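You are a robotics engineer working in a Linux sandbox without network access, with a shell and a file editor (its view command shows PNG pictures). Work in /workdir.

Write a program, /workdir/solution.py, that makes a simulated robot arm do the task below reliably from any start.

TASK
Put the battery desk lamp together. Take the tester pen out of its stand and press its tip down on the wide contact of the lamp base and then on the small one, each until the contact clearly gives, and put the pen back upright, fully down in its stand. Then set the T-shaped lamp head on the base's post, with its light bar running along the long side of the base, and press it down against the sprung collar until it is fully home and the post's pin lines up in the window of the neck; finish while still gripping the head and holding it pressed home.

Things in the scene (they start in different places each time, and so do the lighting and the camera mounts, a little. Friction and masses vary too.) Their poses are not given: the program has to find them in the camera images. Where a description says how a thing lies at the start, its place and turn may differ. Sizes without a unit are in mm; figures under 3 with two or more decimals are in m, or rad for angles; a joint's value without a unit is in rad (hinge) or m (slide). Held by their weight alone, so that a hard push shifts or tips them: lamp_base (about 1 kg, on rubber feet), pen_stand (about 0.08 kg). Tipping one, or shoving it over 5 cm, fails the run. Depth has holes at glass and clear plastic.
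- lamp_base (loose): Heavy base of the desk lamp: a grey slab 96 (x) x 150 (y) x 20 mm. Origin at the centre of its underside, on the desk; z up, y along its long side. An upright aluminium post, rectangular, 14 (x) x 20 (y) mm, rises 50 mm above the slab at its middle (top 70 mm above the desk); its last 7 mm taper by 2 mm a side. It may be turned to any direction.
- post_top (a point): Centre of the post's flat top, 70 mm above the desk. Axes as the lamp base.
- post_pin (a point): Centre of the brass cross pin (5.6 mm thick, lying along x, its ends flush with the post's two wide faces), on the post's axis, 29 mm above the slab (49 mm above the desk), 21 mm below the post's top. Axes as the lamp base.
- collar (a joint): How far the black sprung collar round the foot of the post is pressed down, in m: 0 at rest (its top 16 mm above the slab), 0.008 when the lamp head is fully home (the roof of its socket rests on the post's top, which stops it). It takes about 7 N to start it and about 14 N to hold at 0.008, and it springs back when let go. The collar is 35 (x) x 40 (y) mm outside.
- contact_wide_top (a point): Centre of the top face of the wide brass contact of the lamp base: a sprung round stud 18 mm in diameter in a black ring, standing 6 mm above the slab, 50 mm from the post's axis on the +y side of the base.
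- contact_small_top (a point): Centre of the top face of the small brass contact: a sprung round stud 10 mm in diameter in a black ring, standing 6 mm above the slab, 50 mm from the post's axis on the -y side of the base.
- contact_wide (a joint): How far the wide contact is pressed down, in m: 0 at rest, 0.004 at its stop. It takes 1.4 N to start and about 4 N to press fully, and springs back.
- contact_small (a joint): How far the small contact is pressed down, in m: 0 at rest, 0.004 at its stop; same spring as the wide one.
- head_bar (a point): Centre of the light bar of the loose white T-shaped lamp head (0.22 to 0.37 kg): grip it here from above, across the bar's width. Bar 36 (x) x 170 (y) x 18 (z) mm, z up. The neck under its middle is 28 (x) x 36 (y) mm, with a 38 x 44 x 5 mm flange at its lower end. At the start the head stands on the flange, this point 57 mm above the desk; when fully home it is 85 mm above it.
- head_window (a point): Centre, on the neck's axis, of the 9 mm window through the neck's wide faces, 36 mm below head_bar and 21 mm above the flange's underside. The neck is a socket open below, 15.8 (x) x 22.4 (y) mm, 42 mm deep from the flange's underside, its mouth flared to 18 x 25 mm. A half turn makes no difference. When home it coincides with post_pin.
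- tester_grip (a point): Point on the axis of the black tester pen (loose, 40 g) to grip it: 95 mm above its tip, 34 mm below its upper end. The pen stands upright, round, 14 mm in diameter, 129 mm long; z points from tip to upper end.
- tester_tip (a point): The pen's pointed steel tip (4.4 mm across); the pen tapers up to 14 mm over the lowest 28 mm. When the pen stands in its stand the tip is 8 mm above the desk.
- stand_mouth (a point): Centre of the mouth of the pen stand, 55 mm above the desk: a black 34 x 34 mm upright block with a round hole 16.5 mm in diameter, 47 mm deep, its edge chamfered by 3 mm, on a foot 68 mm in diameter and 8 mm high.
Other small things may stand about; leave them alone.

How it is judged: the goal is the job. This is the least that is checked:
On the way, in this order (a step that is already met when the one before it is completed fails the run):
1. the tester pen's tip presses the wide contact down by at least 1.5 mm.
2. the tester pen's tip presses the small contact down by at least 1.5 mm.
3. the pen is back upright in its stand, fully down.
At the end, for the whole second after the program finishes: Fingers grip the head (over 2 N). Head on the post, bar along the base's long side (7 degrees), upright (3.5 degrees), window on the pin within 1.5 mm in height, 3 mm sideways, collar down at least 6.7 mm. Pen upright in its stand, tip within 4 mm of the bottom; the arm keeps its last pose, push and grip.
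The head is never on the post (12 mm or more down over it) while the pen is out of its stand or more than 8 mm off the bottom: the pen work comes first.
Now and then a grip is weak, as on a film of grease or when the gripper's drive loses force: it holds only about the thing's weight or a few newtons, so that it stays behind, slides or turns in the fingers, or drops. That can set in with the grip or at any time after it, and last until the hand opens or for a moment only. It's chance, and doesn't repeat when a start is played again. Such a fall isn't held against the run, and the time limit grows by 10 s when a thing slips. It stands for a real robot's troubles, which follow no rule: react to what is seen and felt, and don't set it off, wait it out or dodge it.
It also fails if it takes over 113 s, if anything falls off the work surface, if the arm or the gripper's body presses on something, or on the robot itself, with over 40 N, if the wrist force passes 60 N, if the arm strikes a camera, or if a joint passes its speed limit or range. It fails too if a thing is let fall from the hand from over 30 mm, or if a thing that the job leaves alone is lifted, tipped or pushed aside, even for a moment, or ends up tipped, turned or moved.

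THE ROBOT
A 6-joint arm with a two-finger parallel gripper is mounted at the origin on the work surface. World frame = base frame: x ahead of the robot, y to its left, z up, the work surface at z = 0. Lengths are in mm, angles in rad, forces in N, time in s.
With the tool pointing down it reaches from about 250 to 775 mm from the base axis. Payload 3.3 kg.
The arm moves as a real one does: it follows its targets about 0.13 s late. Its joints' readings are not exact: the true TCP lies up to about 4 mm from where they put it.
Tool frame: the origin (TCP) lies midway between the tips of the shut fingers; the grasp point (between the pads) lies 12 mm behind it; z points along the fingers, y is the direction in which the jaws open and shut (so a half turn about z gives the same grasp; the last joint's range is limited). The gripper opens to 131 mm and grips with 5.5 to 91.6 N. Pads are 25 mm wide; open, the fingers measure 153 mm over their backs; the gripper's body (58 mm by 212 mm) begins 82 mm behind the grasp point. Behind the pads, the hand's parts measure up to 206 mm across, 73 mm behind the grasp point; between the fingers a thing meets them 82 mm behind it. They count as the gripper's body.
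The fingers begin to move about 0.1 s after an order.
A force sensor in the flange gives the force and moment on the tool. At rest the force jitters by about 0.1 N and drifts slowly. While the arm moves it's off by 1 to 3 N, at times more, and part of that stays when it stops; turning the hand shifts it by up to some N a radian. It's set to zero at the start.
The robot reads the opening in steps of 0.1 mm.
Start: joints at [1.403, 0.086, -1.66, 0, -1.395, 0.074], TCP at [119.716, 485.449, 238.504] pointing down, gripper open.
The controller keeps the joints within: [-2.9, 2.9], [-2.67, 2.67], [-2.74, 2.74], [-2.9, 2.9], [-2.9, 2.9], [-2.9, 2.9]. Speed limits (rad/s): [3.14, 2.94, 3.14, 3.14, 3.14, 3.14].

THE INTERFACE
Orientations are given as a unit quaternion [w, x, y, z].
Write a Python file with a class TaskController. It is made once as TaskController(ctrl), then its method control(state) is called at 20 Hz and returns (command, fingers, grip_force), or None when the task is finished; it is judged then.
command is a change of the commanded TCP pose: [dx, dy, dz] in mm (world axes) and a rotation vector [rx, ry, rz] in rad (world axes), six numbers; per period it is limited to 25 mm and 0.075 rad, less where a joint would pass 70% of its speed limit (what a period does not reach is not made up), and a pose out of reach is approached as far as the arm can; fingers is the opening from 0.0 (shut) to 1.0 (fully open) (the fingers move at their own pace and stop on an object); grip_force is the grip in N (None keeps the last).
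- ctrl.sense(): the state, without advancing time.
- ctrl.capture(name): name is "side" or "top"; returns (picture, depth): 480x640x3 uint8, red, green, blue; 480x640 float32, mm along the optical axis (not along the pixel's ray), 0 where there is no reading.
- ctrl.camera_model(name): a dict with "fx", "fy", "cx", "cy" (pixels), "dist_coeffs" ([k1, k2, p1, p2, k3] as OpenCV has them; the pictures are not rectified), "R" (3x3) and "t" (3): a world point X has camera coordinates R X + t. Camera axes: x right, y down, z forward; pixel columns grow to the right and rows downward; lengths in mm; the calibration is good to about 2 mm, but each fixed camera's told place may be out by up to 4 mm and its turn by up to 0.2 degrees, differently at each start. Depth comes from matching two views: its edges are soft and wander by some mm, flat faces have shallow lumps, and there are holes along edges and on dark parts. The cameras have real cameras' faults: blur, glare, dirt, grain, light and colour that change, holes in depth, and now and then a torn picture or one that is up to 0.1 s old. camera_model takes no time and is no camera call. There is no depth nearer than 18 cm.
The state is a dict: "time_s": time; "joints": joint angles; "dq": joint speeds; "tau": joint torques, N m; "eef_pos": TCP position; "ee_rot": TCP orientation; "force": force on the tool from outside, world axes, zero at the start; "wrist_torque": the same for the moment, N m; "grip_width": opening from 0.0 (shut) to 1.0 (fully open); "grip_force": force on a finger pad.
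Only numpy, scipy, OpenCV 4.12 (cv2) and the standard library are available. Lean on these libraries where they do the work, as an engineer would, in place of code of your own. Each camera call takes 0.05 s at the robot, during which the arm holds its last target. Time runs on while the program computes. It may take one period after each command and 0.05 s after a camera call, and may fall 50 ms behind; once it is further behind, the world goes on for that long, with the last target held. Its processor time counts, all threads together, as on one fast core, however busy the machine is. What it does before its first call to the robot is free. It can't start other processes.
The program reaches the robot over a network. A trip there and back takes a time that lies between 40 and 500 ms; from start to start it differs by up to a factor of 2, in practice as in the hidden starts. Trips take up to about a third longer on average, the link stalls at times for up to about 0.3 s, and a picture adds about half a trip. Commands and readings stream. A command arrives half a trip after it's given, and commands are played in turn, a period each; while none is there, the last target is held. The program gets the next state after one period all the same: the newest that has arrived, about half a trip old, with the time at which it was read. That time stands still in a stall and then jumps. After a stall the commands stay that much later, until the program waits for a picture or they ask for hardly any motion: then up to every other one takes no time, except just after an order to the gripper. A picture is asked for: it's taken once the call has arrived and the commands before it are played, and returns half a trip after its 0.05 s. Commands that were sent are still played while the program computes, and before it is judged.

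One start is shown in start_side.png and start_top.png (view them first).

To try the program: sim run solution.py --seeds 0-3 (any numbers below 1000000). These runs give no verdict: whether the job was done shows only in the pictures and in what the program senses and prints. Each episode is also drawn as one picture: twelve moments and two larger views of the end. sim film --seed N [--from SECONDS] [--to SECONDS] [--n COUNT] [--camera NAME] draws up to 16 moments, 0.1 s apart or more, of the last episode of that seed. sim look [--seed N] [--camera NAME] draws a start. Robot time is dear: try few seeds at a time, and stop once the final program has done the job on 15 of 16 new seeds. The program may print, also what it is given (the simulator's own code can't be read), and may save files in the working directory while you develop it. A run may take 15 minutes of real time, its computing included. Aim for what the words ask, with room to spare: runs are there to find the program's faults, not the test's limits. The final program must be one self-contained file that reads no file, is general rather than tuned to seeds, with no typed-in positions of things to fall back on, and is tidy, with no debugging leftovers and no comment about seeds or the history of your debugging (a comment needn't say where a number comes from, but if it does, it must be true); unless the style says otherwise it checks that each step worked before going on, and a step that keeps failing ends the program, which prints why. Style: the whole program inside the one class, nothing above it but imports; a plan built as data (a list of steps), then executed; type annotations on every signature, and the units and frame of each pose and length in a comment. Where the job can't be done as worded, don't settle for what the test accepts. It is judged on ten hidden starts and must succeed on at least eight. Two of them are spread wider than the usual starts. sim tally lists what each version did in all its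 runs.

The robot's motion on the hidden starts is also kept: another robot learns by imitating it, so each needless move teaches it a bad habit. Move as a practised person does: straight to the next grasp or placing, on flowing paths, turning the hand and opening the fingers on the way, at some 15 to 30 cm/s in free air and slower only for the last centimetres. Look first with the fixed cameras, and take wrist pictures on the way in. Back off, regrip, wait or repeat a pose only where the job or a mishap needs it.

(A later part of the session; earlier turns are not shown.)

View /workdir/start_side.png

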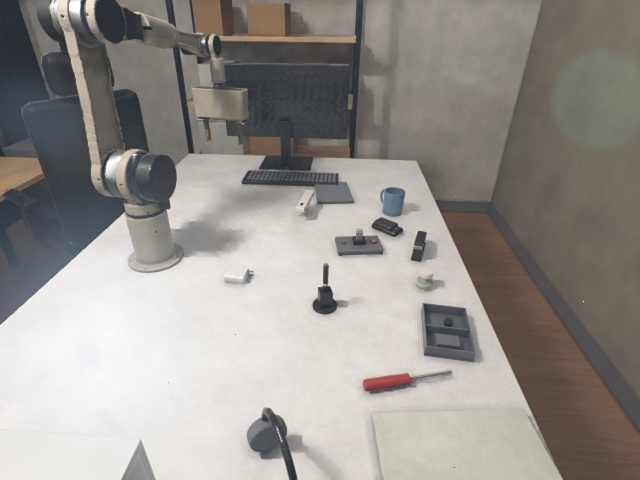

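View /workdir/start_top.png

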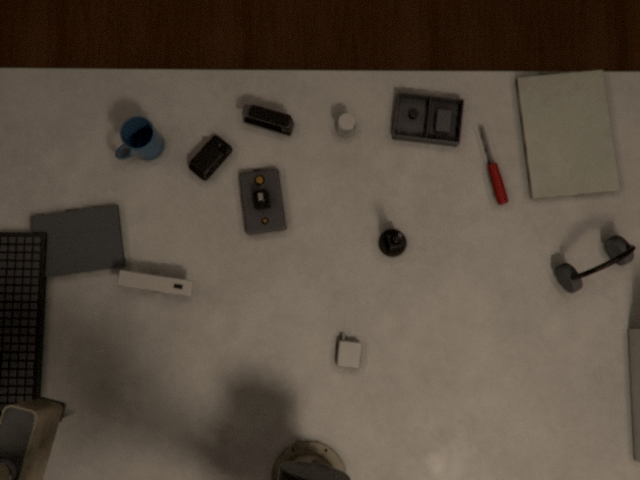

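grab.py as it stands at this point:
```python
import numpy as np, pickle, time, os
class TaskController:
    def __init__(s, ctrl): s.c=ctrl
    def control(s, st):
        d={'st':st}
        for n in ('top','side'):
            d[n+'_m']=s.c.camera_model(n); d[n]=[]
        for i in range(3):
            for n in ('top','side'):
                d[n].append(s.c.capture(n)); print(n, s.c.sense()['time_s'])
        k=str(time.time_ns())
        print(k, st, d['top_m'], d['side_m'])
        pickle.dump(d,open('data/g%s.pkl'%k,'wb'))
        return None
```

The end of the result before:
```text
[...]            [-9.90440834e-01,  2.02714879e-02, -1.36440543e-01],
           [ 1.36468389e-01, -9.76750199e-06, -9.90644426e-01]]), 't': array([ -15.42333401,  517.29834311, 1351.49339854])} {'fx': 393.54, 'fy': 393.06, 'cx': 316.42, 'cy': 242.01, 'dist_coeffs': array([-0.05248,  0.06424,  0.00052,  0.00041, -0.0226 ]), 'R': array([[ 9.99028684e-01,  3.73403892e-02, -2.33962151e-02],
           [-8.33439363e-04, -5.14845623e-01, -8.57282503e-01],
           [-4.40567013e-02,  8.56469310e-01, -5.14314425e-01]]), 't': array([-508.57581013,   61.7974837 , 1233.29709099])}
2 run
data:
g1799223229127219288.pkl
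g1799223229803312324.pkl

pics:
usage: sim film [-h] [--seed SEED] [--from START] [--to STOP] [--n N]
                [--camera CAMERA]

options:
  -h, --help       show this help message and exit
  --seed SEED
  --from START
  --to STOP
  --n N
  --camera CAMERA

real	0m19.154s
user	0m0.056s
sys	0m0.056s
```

```bash
cd /workdir; sim run grab.py --seeds 2-11 | grep -E "^seed|top 1\."; cat > viz.py <<'E'
import numpy as np, pickle, cv2, glob, sys
def cloud(dep,m):
    K=np.array([[m['fx'],0,m['cx']],[0,m['fy'],m['cy']],[0,0,1]])
    u,v=np.meshgrid(np.arange(640),np.arange(480))
    n=cv2.undistortPoints(np.stack([u,v],-1).reshape(-1,1,2).astype(float),K,m['dist_coeffs']).reshape(480,640,2)
    P=np.dstack([n*dep[...,None],dep])
    return (P-m['t'])@m['R']
if __name__=='__main__':
  fs=sorted(glob.glob('data/g*.pkl'))
  ims=[pickle.load(open(f,'rb')) for f in fs]
  for n in('top','side'):
    t=[d[n][0][0][...,::-1] for d in ims]
    cv2.imwrite(f'pics/all_{n}.png',np.vstack([np.hstack(t[i:i+3]) for i in range(0,12,3)]))
  d=ims[0]
  out=[]
  for n in('top','side'):
    W=cloud(d[n][0][1],d[n+'_m']); z=W[...,2]
    c=cv2.applyColorMap(np.clip((z+10)*255/110,0,255).astype(np.uint8),cv2.COLORMAP_TURBO); c[d[n][0][1]==0]=0
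    im=d[n][0][0][...,::-1]
    sl=(slice(100,340),slice(100,460)) if n=='top' else (slice(130,370),slice(180,540))
    out.append(np.hstack([cv2.resize(x[sl],None,fx=2.6,fy=2.6,interpolation=cv2.INTER_NEAREST) for x in (im,c)]))
  cv2.imwrite('pics/d.png',np.vstack(out))
E
python3 viz.py
```

View /workdir/pics/d.png

View /workdir/pics/all_top.png

View /workdir/pics/all_side.png

```text
seed 2: ran (3.15 s)
    top 1.4583
seed 3: ran (3.58 s)
    top 1.0333
    top 1.7917
seed 4: ran (2.78 s)
    top 1.1583
seed 5: ran (3.57 s)
    top 1.025
    top 1.7833
seed 6: ran (2.79 s)
    top 1.175
seed 7: ran (3.51 s)
    top 1.0083
    top 1.7417
seed 8: ran (3.2 s)
    top 1.5
seed 9: ran (2.72 s)
    top 1.125
seed 10: ran (3.18 s)
    top 1.4833
seed 11: ran (3.64 s)
    top 1.0583
    top 1.85
```

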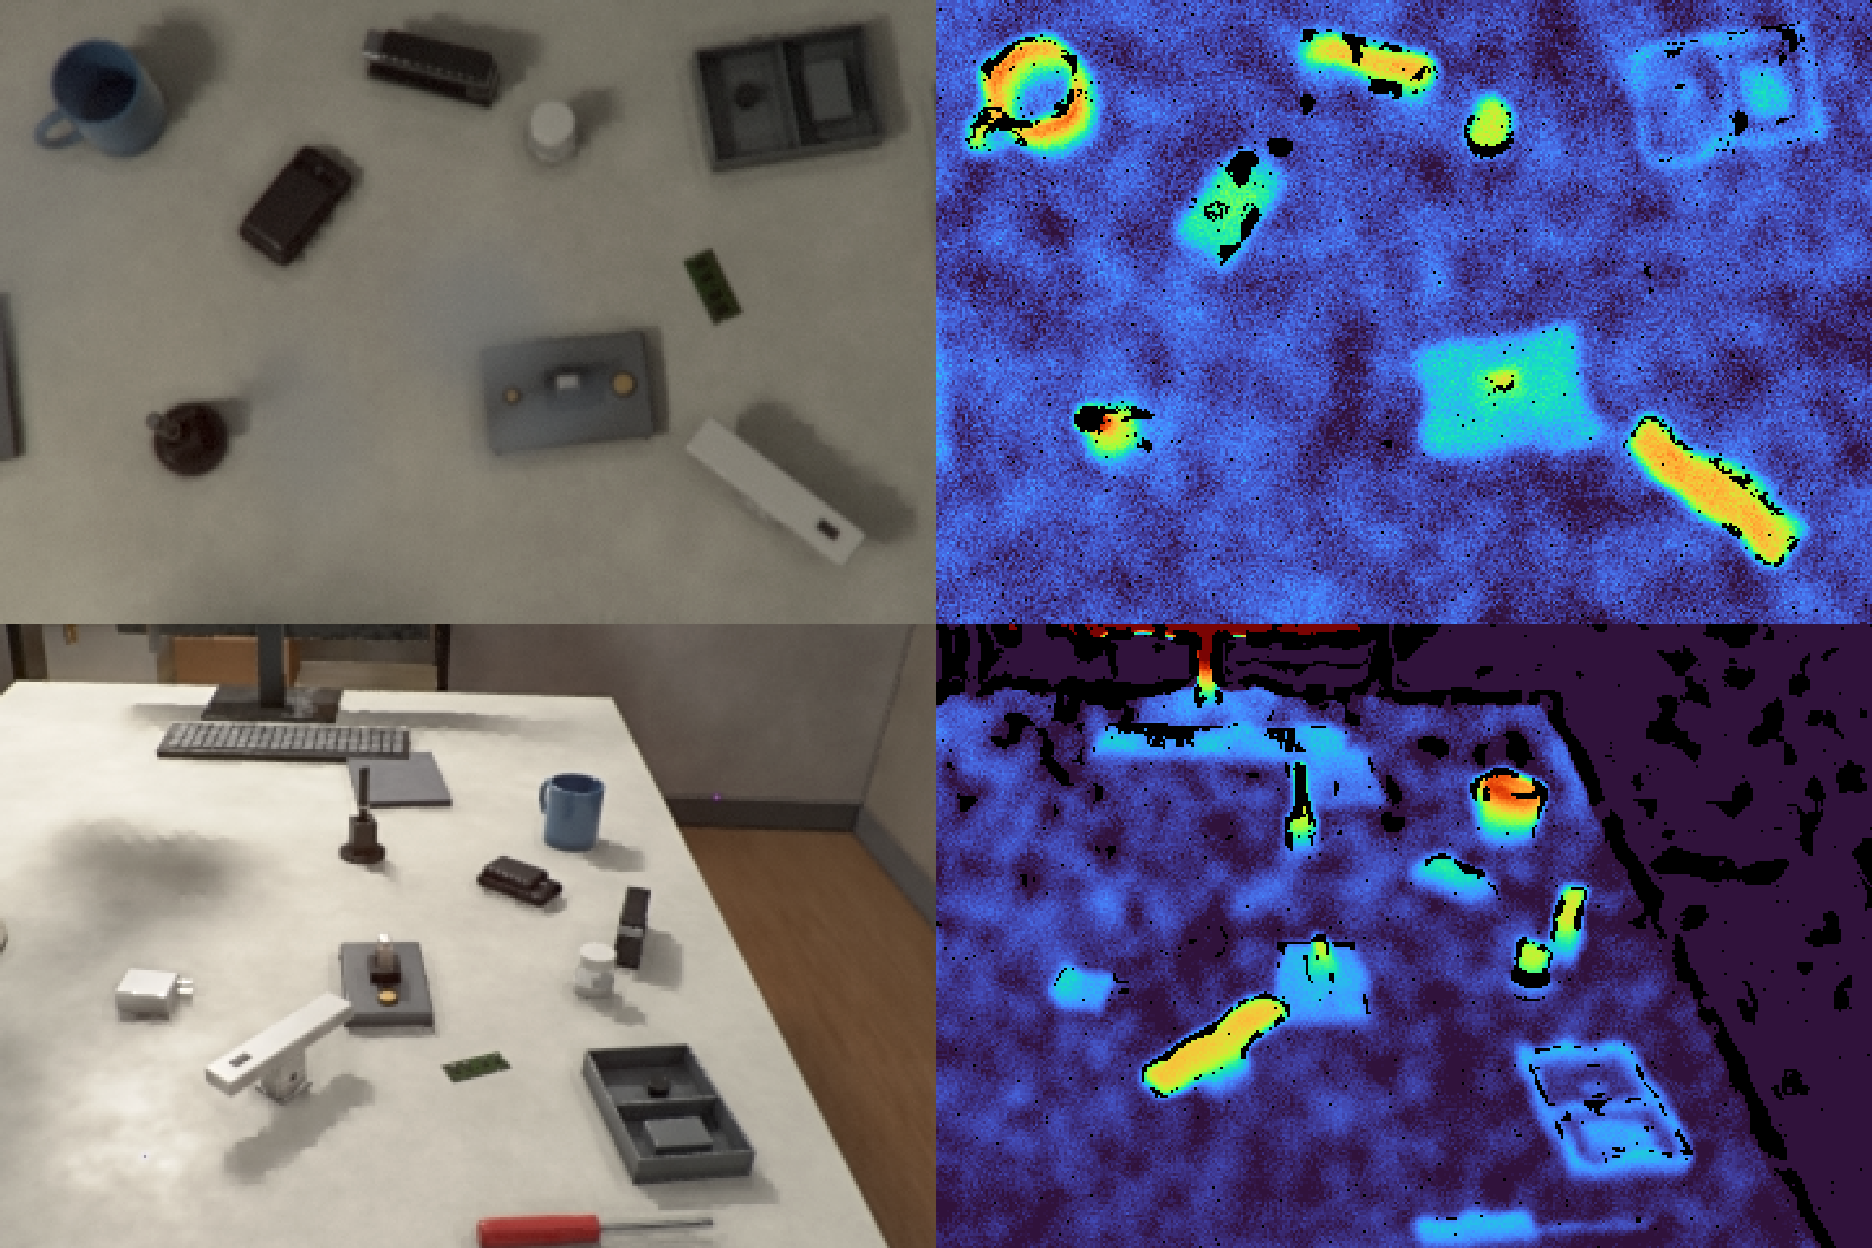

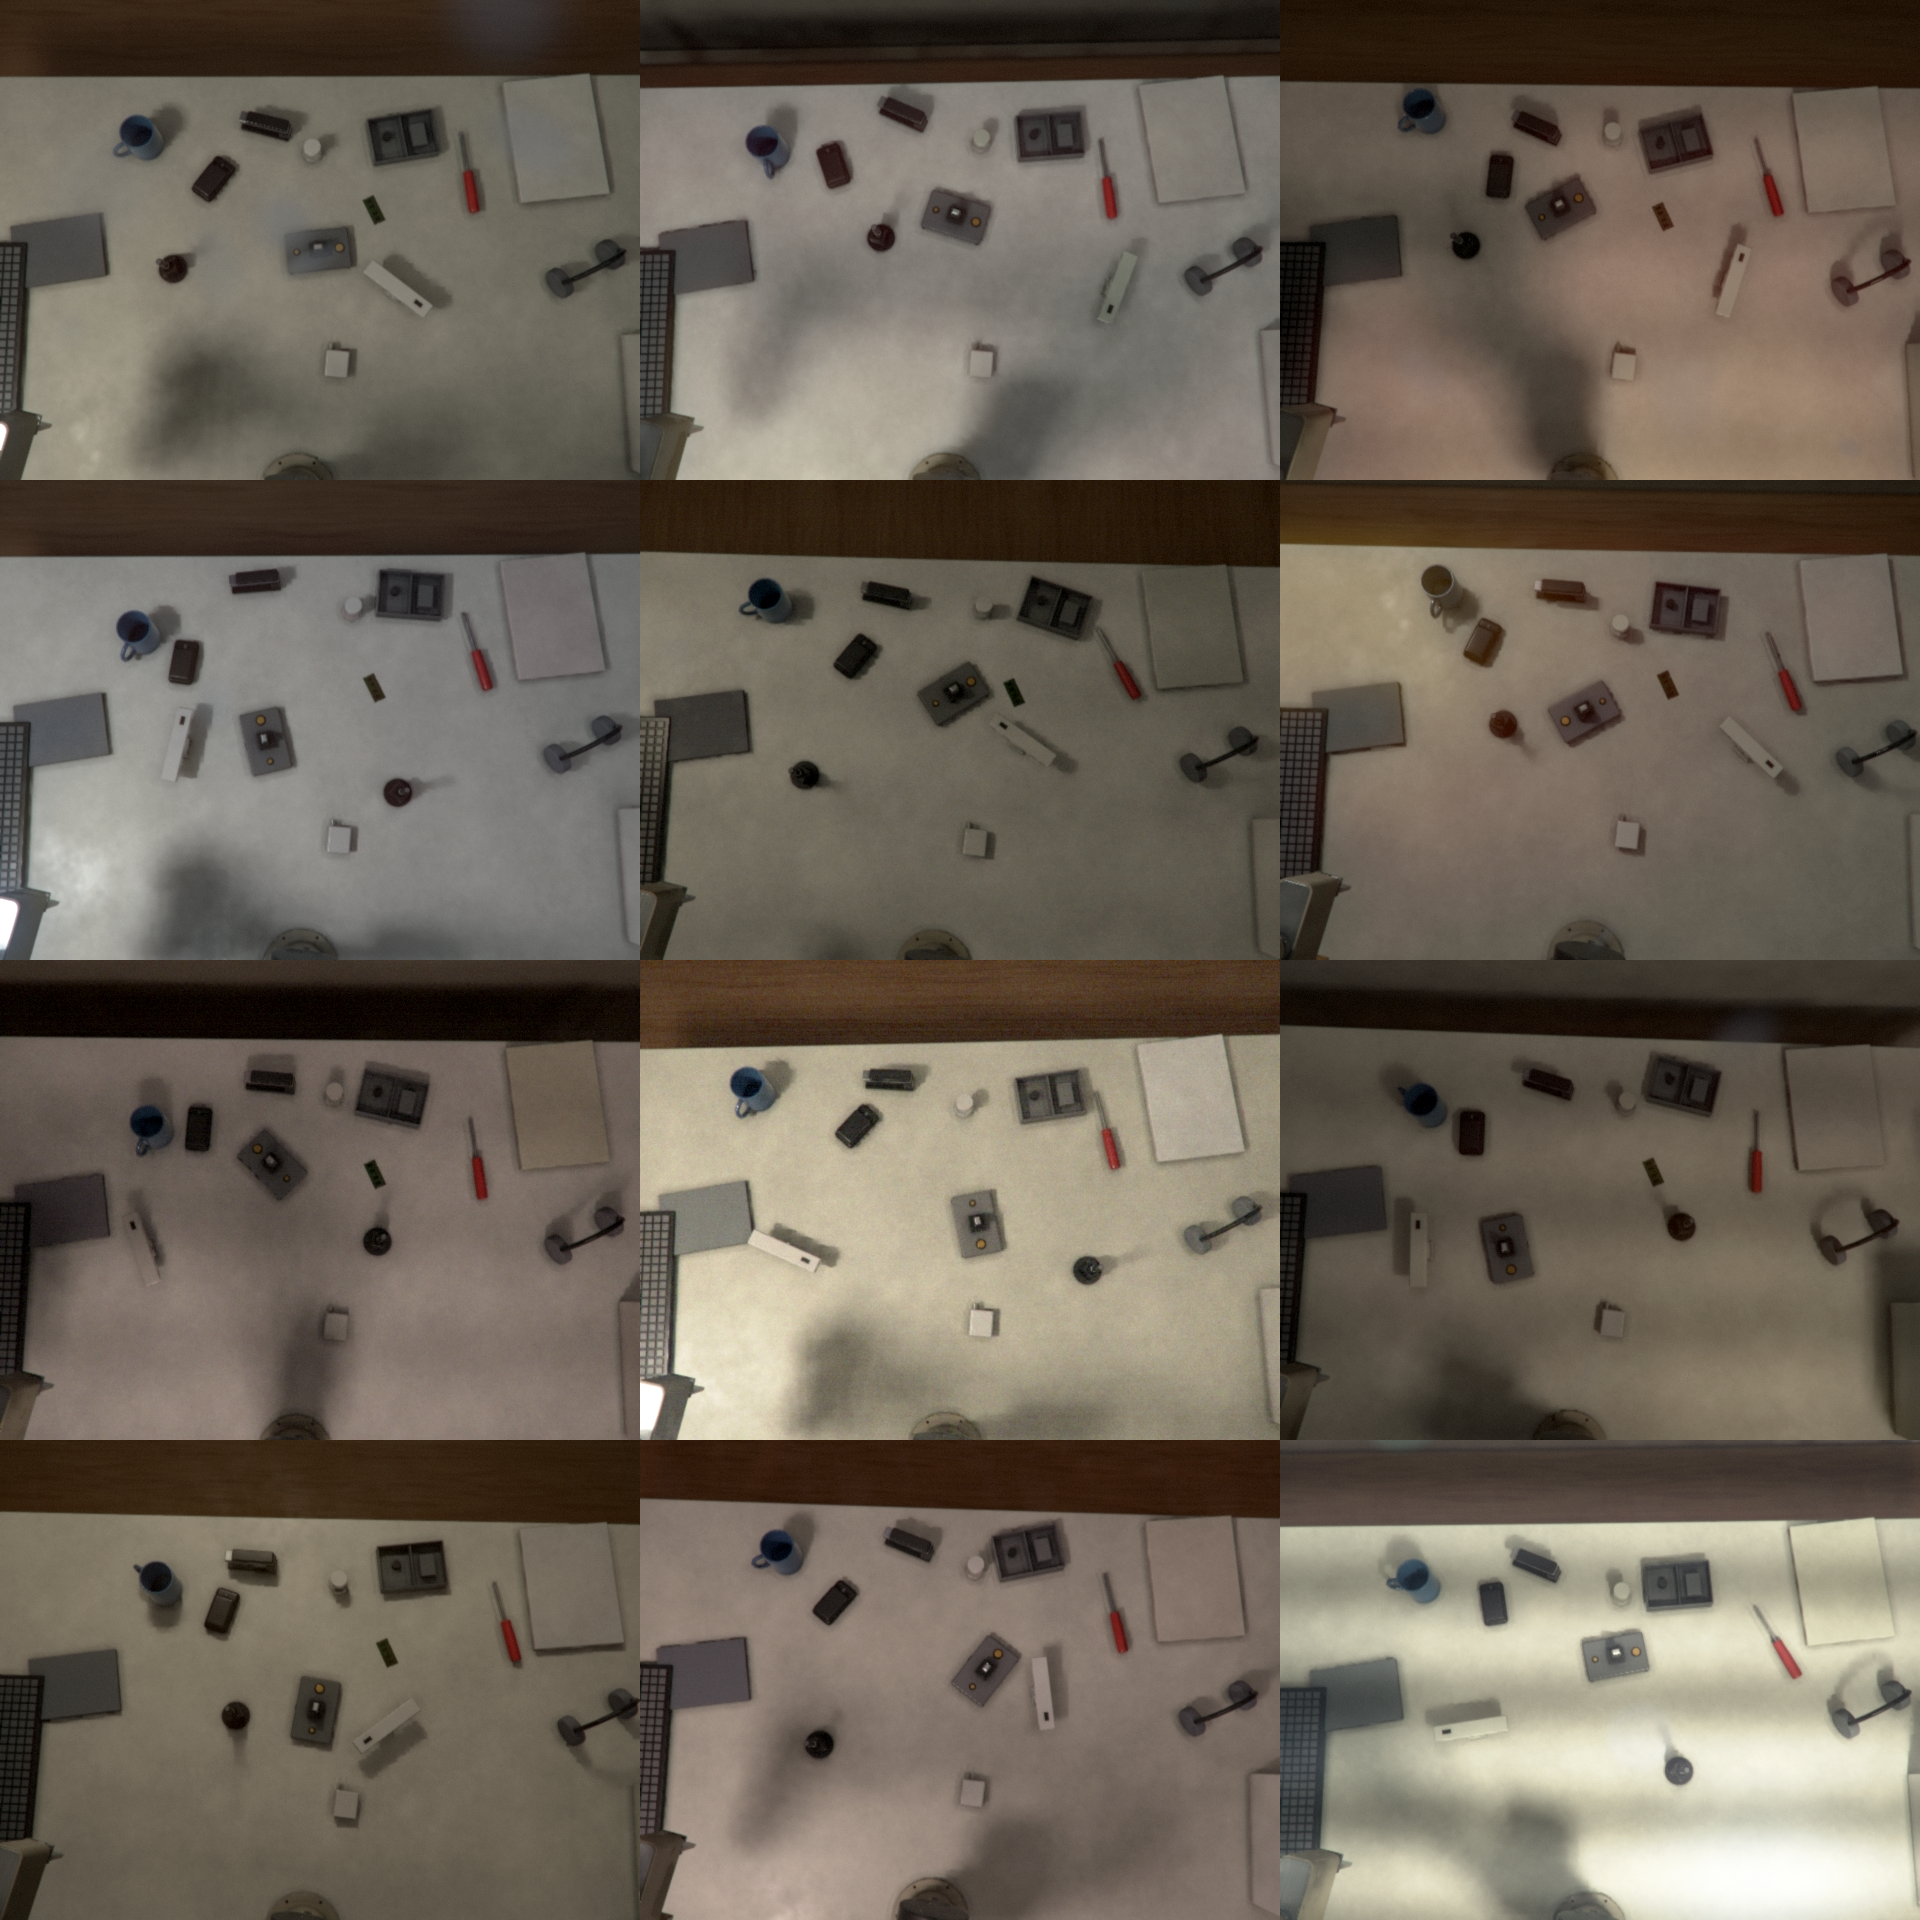

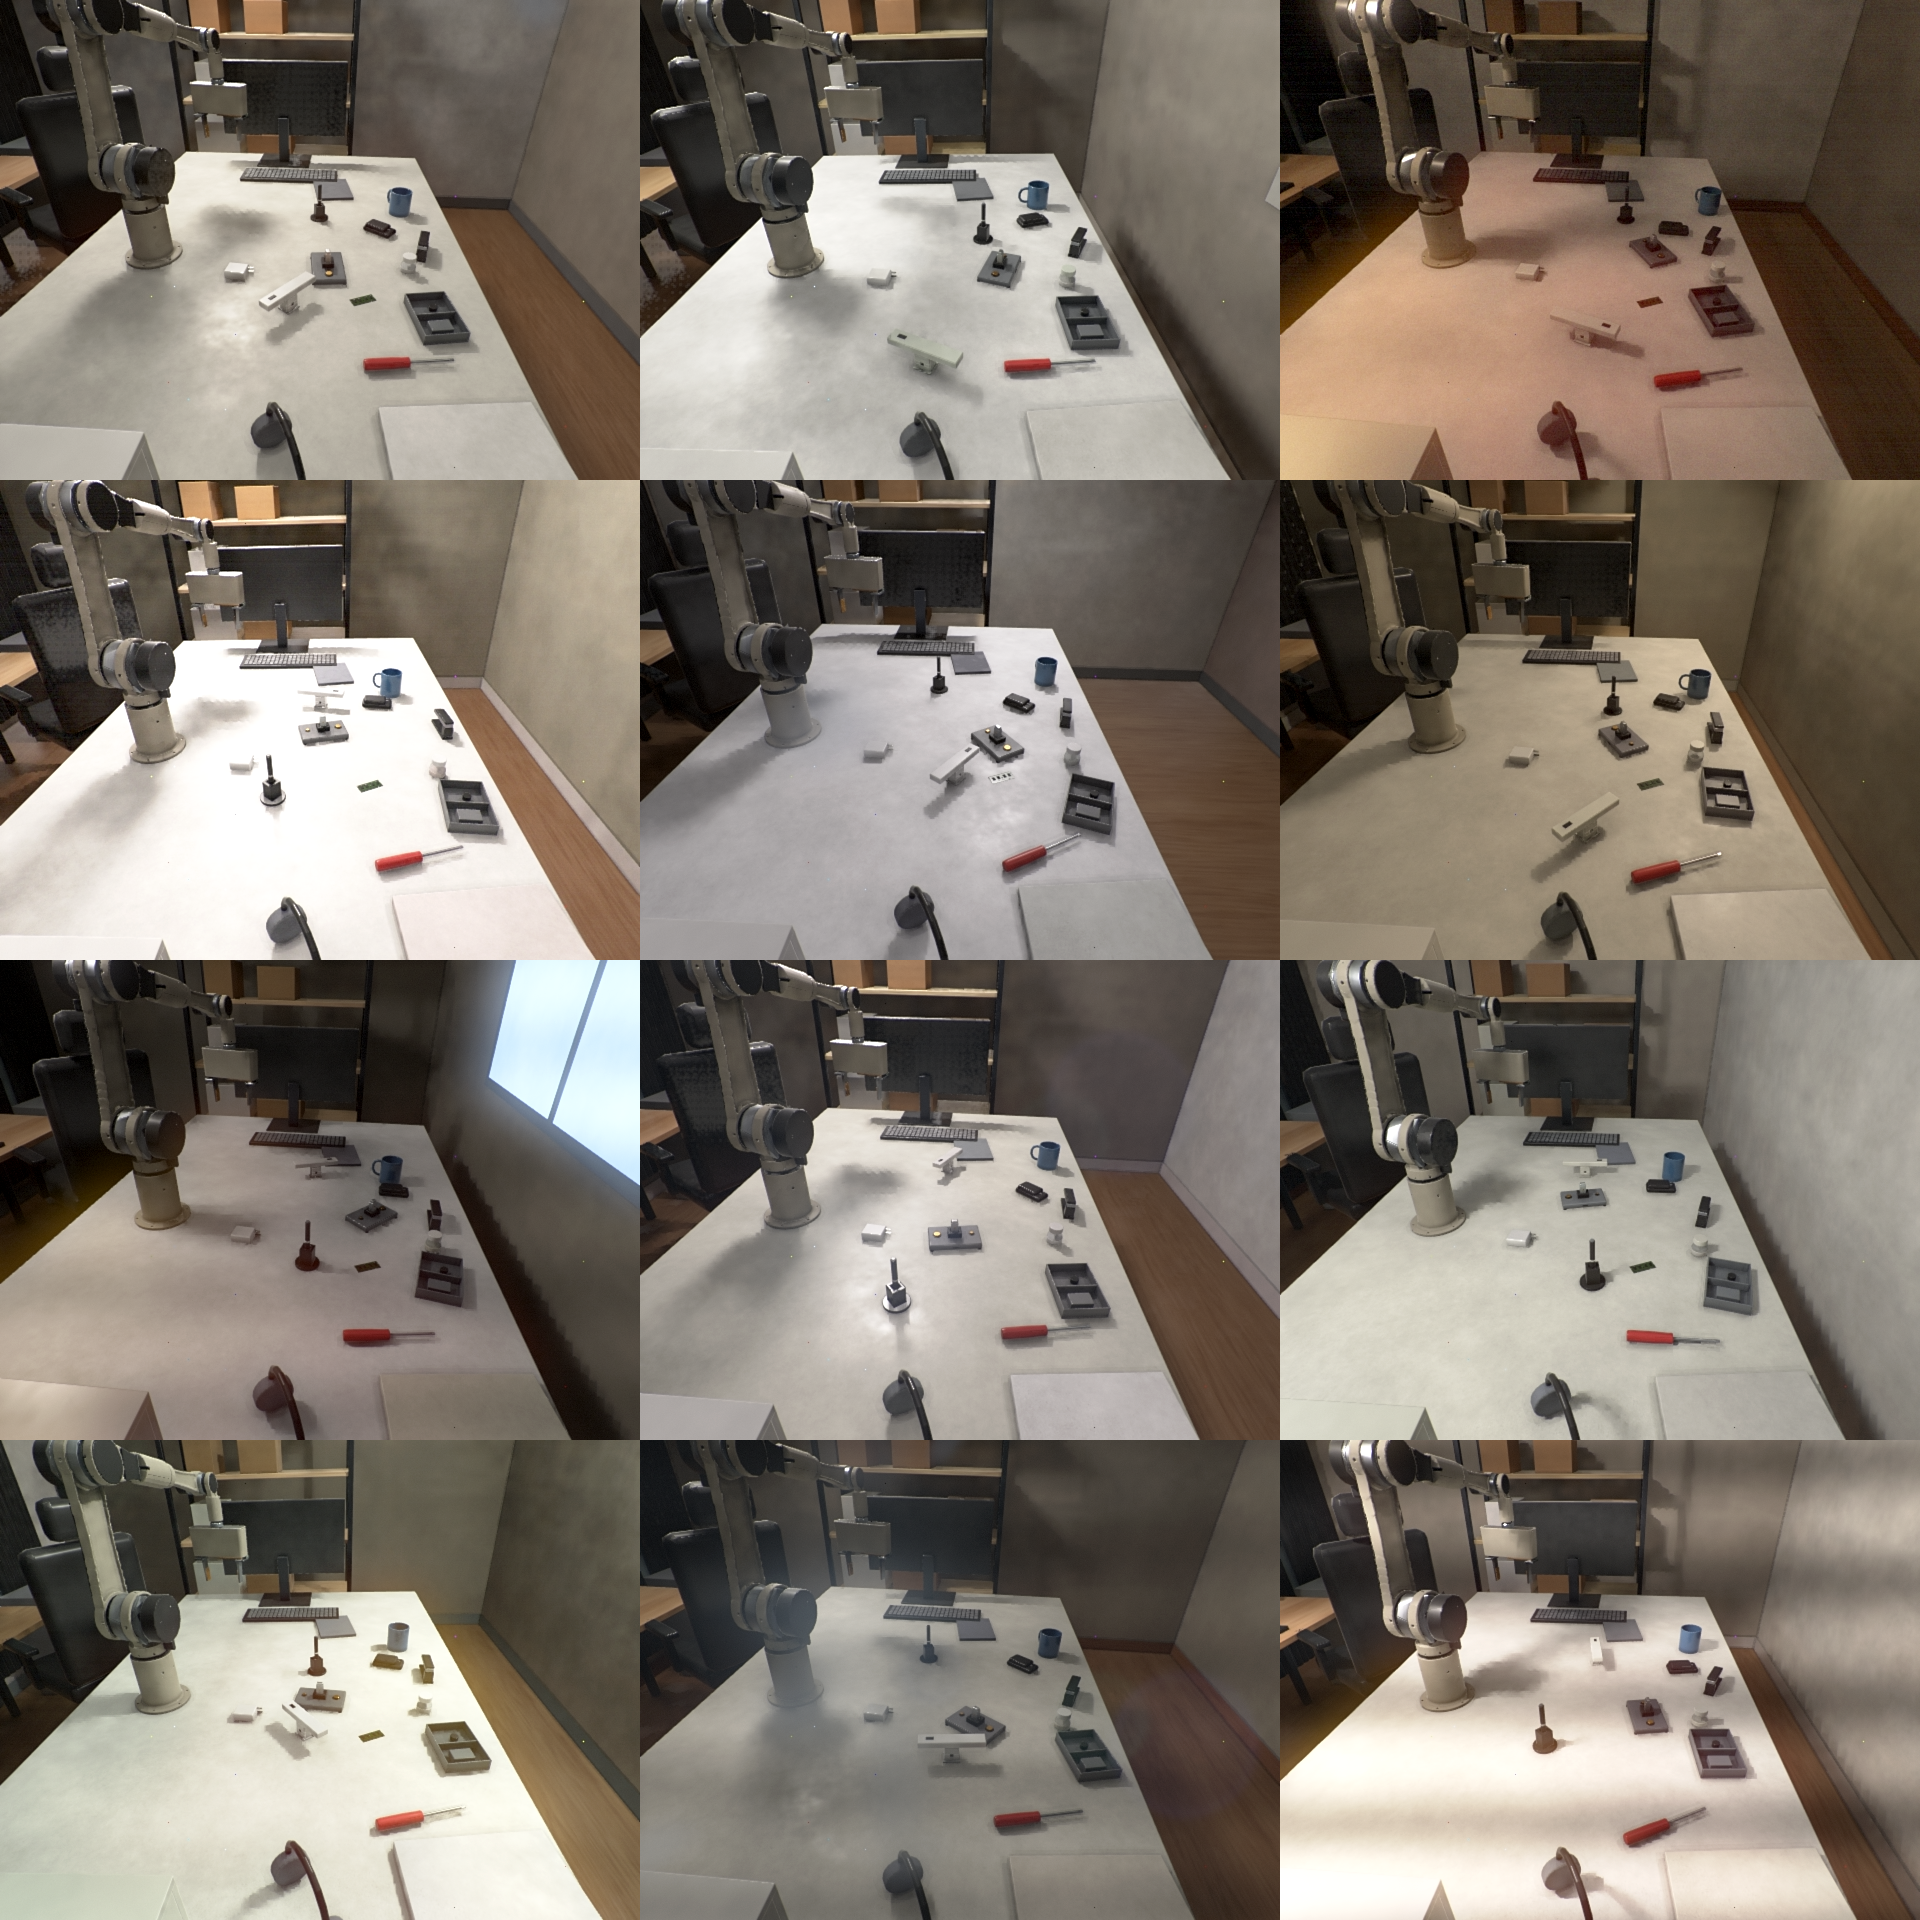

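```bash
cd /workdir; cat > viz2.py <<'E'
import numpy as np, pickle, cv2, glob
fs=sorted(glob.glob('data/g*.pkl'))
ims=[pickle.load(open(f,'rb')) for f in fs]
B=[(320,250),(316,215),(280,208),(266,260),(314,213),(305,232),(271,204),(338,263),(227,287),(316,272),(346,229),(335,215)]
P=[(172,267),(241,237),(185,244),(398,312),(164,295),(223,244),(377,281),(448,310),(402,266),(236,276),(179,304),(399,330)]
H=[(398,288),(477,288),(453,280),(179,264),(383,260),(471,268),(142,288),(145,291),(139,290),(387,285),(403,253),(190,285)]
def crop(d,c,r,s):
    im=np.mean([x[0] for x in d['top']],0)[...,::-1]
    x=im[c[1]-r:c[1]+r,c[0]-r:c[0]+r]; x=np.clip(x/np.percentile(x,99)*255,0,255).astype(np.uint8)
    return cv2.resize(x,(s,s),interpolation=cv2.INTER_CUBIC)
for nm,L,r in(('B',B,46),('P',P,26),('H',H,50)):
    t=[crop(d,c,r,460) for d,c in zip(ims,L)]
    cv2.imwrite(f'pics/z{nm}.png',np.vstack([np.hstack(t[i:i+4]) for i in range(0,12,4)]))
for d in ims:
    print([np.round(-d[n]['R'].T@d[n]['t']) for n in('top_m','side_m')], [np.abs(d['top'][0][0].astype(float)-d['top'][i][0]).mean().round(1) for i in (1,2)],[np.median(np.abs(d['top'][0][1]-d['top'][i][1])).round(1) for i in (1,2)])
E
python3 viz2.py
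```

View /workdir/pics/zB.png

View /workdir/pics/zP.png

View /workdir/pics/zH.png

```text
[array([ 343.,  -36., 1387.]), array([  563., -1020.,   661.])] [np.float64(1.6), np.float64(1.6)] [np.float32(3.7), np.float32(3.8)]
[array([ 328.,  -26., 1409.]), array([  562., -1005.,   675.])] [np.float64(1.6), np.float64(1.6)] [np.float32(4.1), np.float32(4.1)]
[array([ 328.,  -39., 1414.]), array([  578., -1032.,   690.])] [np.float64(3.9), np.float64(3.2)] [np.float32(4.0), np.float32(3.9)]
[array([ 337.,  -13., 1401.]), array([  547., -1009.,   680.])] [np.float64(1.6), np.float64(1.6)] [np.float32(4.2), np.float32(4.1)]
[array([ 337.,   -8., 1412.]), array([  558., -1003.,   697.])] [np.float64(2.5), np.float64(2.2)] [np.float32(4.0), np.float32(4.0)]
[array([ 351.,  -25., 1414.]), array([ 543., -998.,  661.])] [np.float64(1.7), np.float64(1.7)] [np.float32(3.8), np.float32(3.8)]
[array([ 365.,  -40., 1402.]), array([  564., -1021.,   673.])] [np.float64(3.6), np.float64(3.1)] [np.float32(3.8), np.float32(3.8)]
[array([ 336.,  -27., 1413.]), array([  576., -1004.,   685.])] [np.float64(3.3), np.float64(3.4)] [np.float32(4.6), np.float32(4.6)]
[array([ 359.,  -16., 1404.]), array([  578., -1017.,   698.])] [np.float64(3.7), np.float64(6.1)] [np.float32(3.9), np.float32(3.8)]
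[array([ 325.,  -34., 1393.]), array([  545., -1025.,   680.])] [np.float64(1.7), np.float64(1.7)] [np.float32(3.8), np.float32(3.8)]
[array([ 363.,  -34., 1419.]), array([  580., -1003.,   699.])] [np.float64(1.7), np.float64(1.7)] [np.float32(3.8), np.float32(3.8)]
[array([ 335.,  -33., 1419.]), array([  569., -1022.,   702.])] [np.float64(20.0), np.float64(24.1)] [np.float32(4.9), np.float32(5.0)]
```

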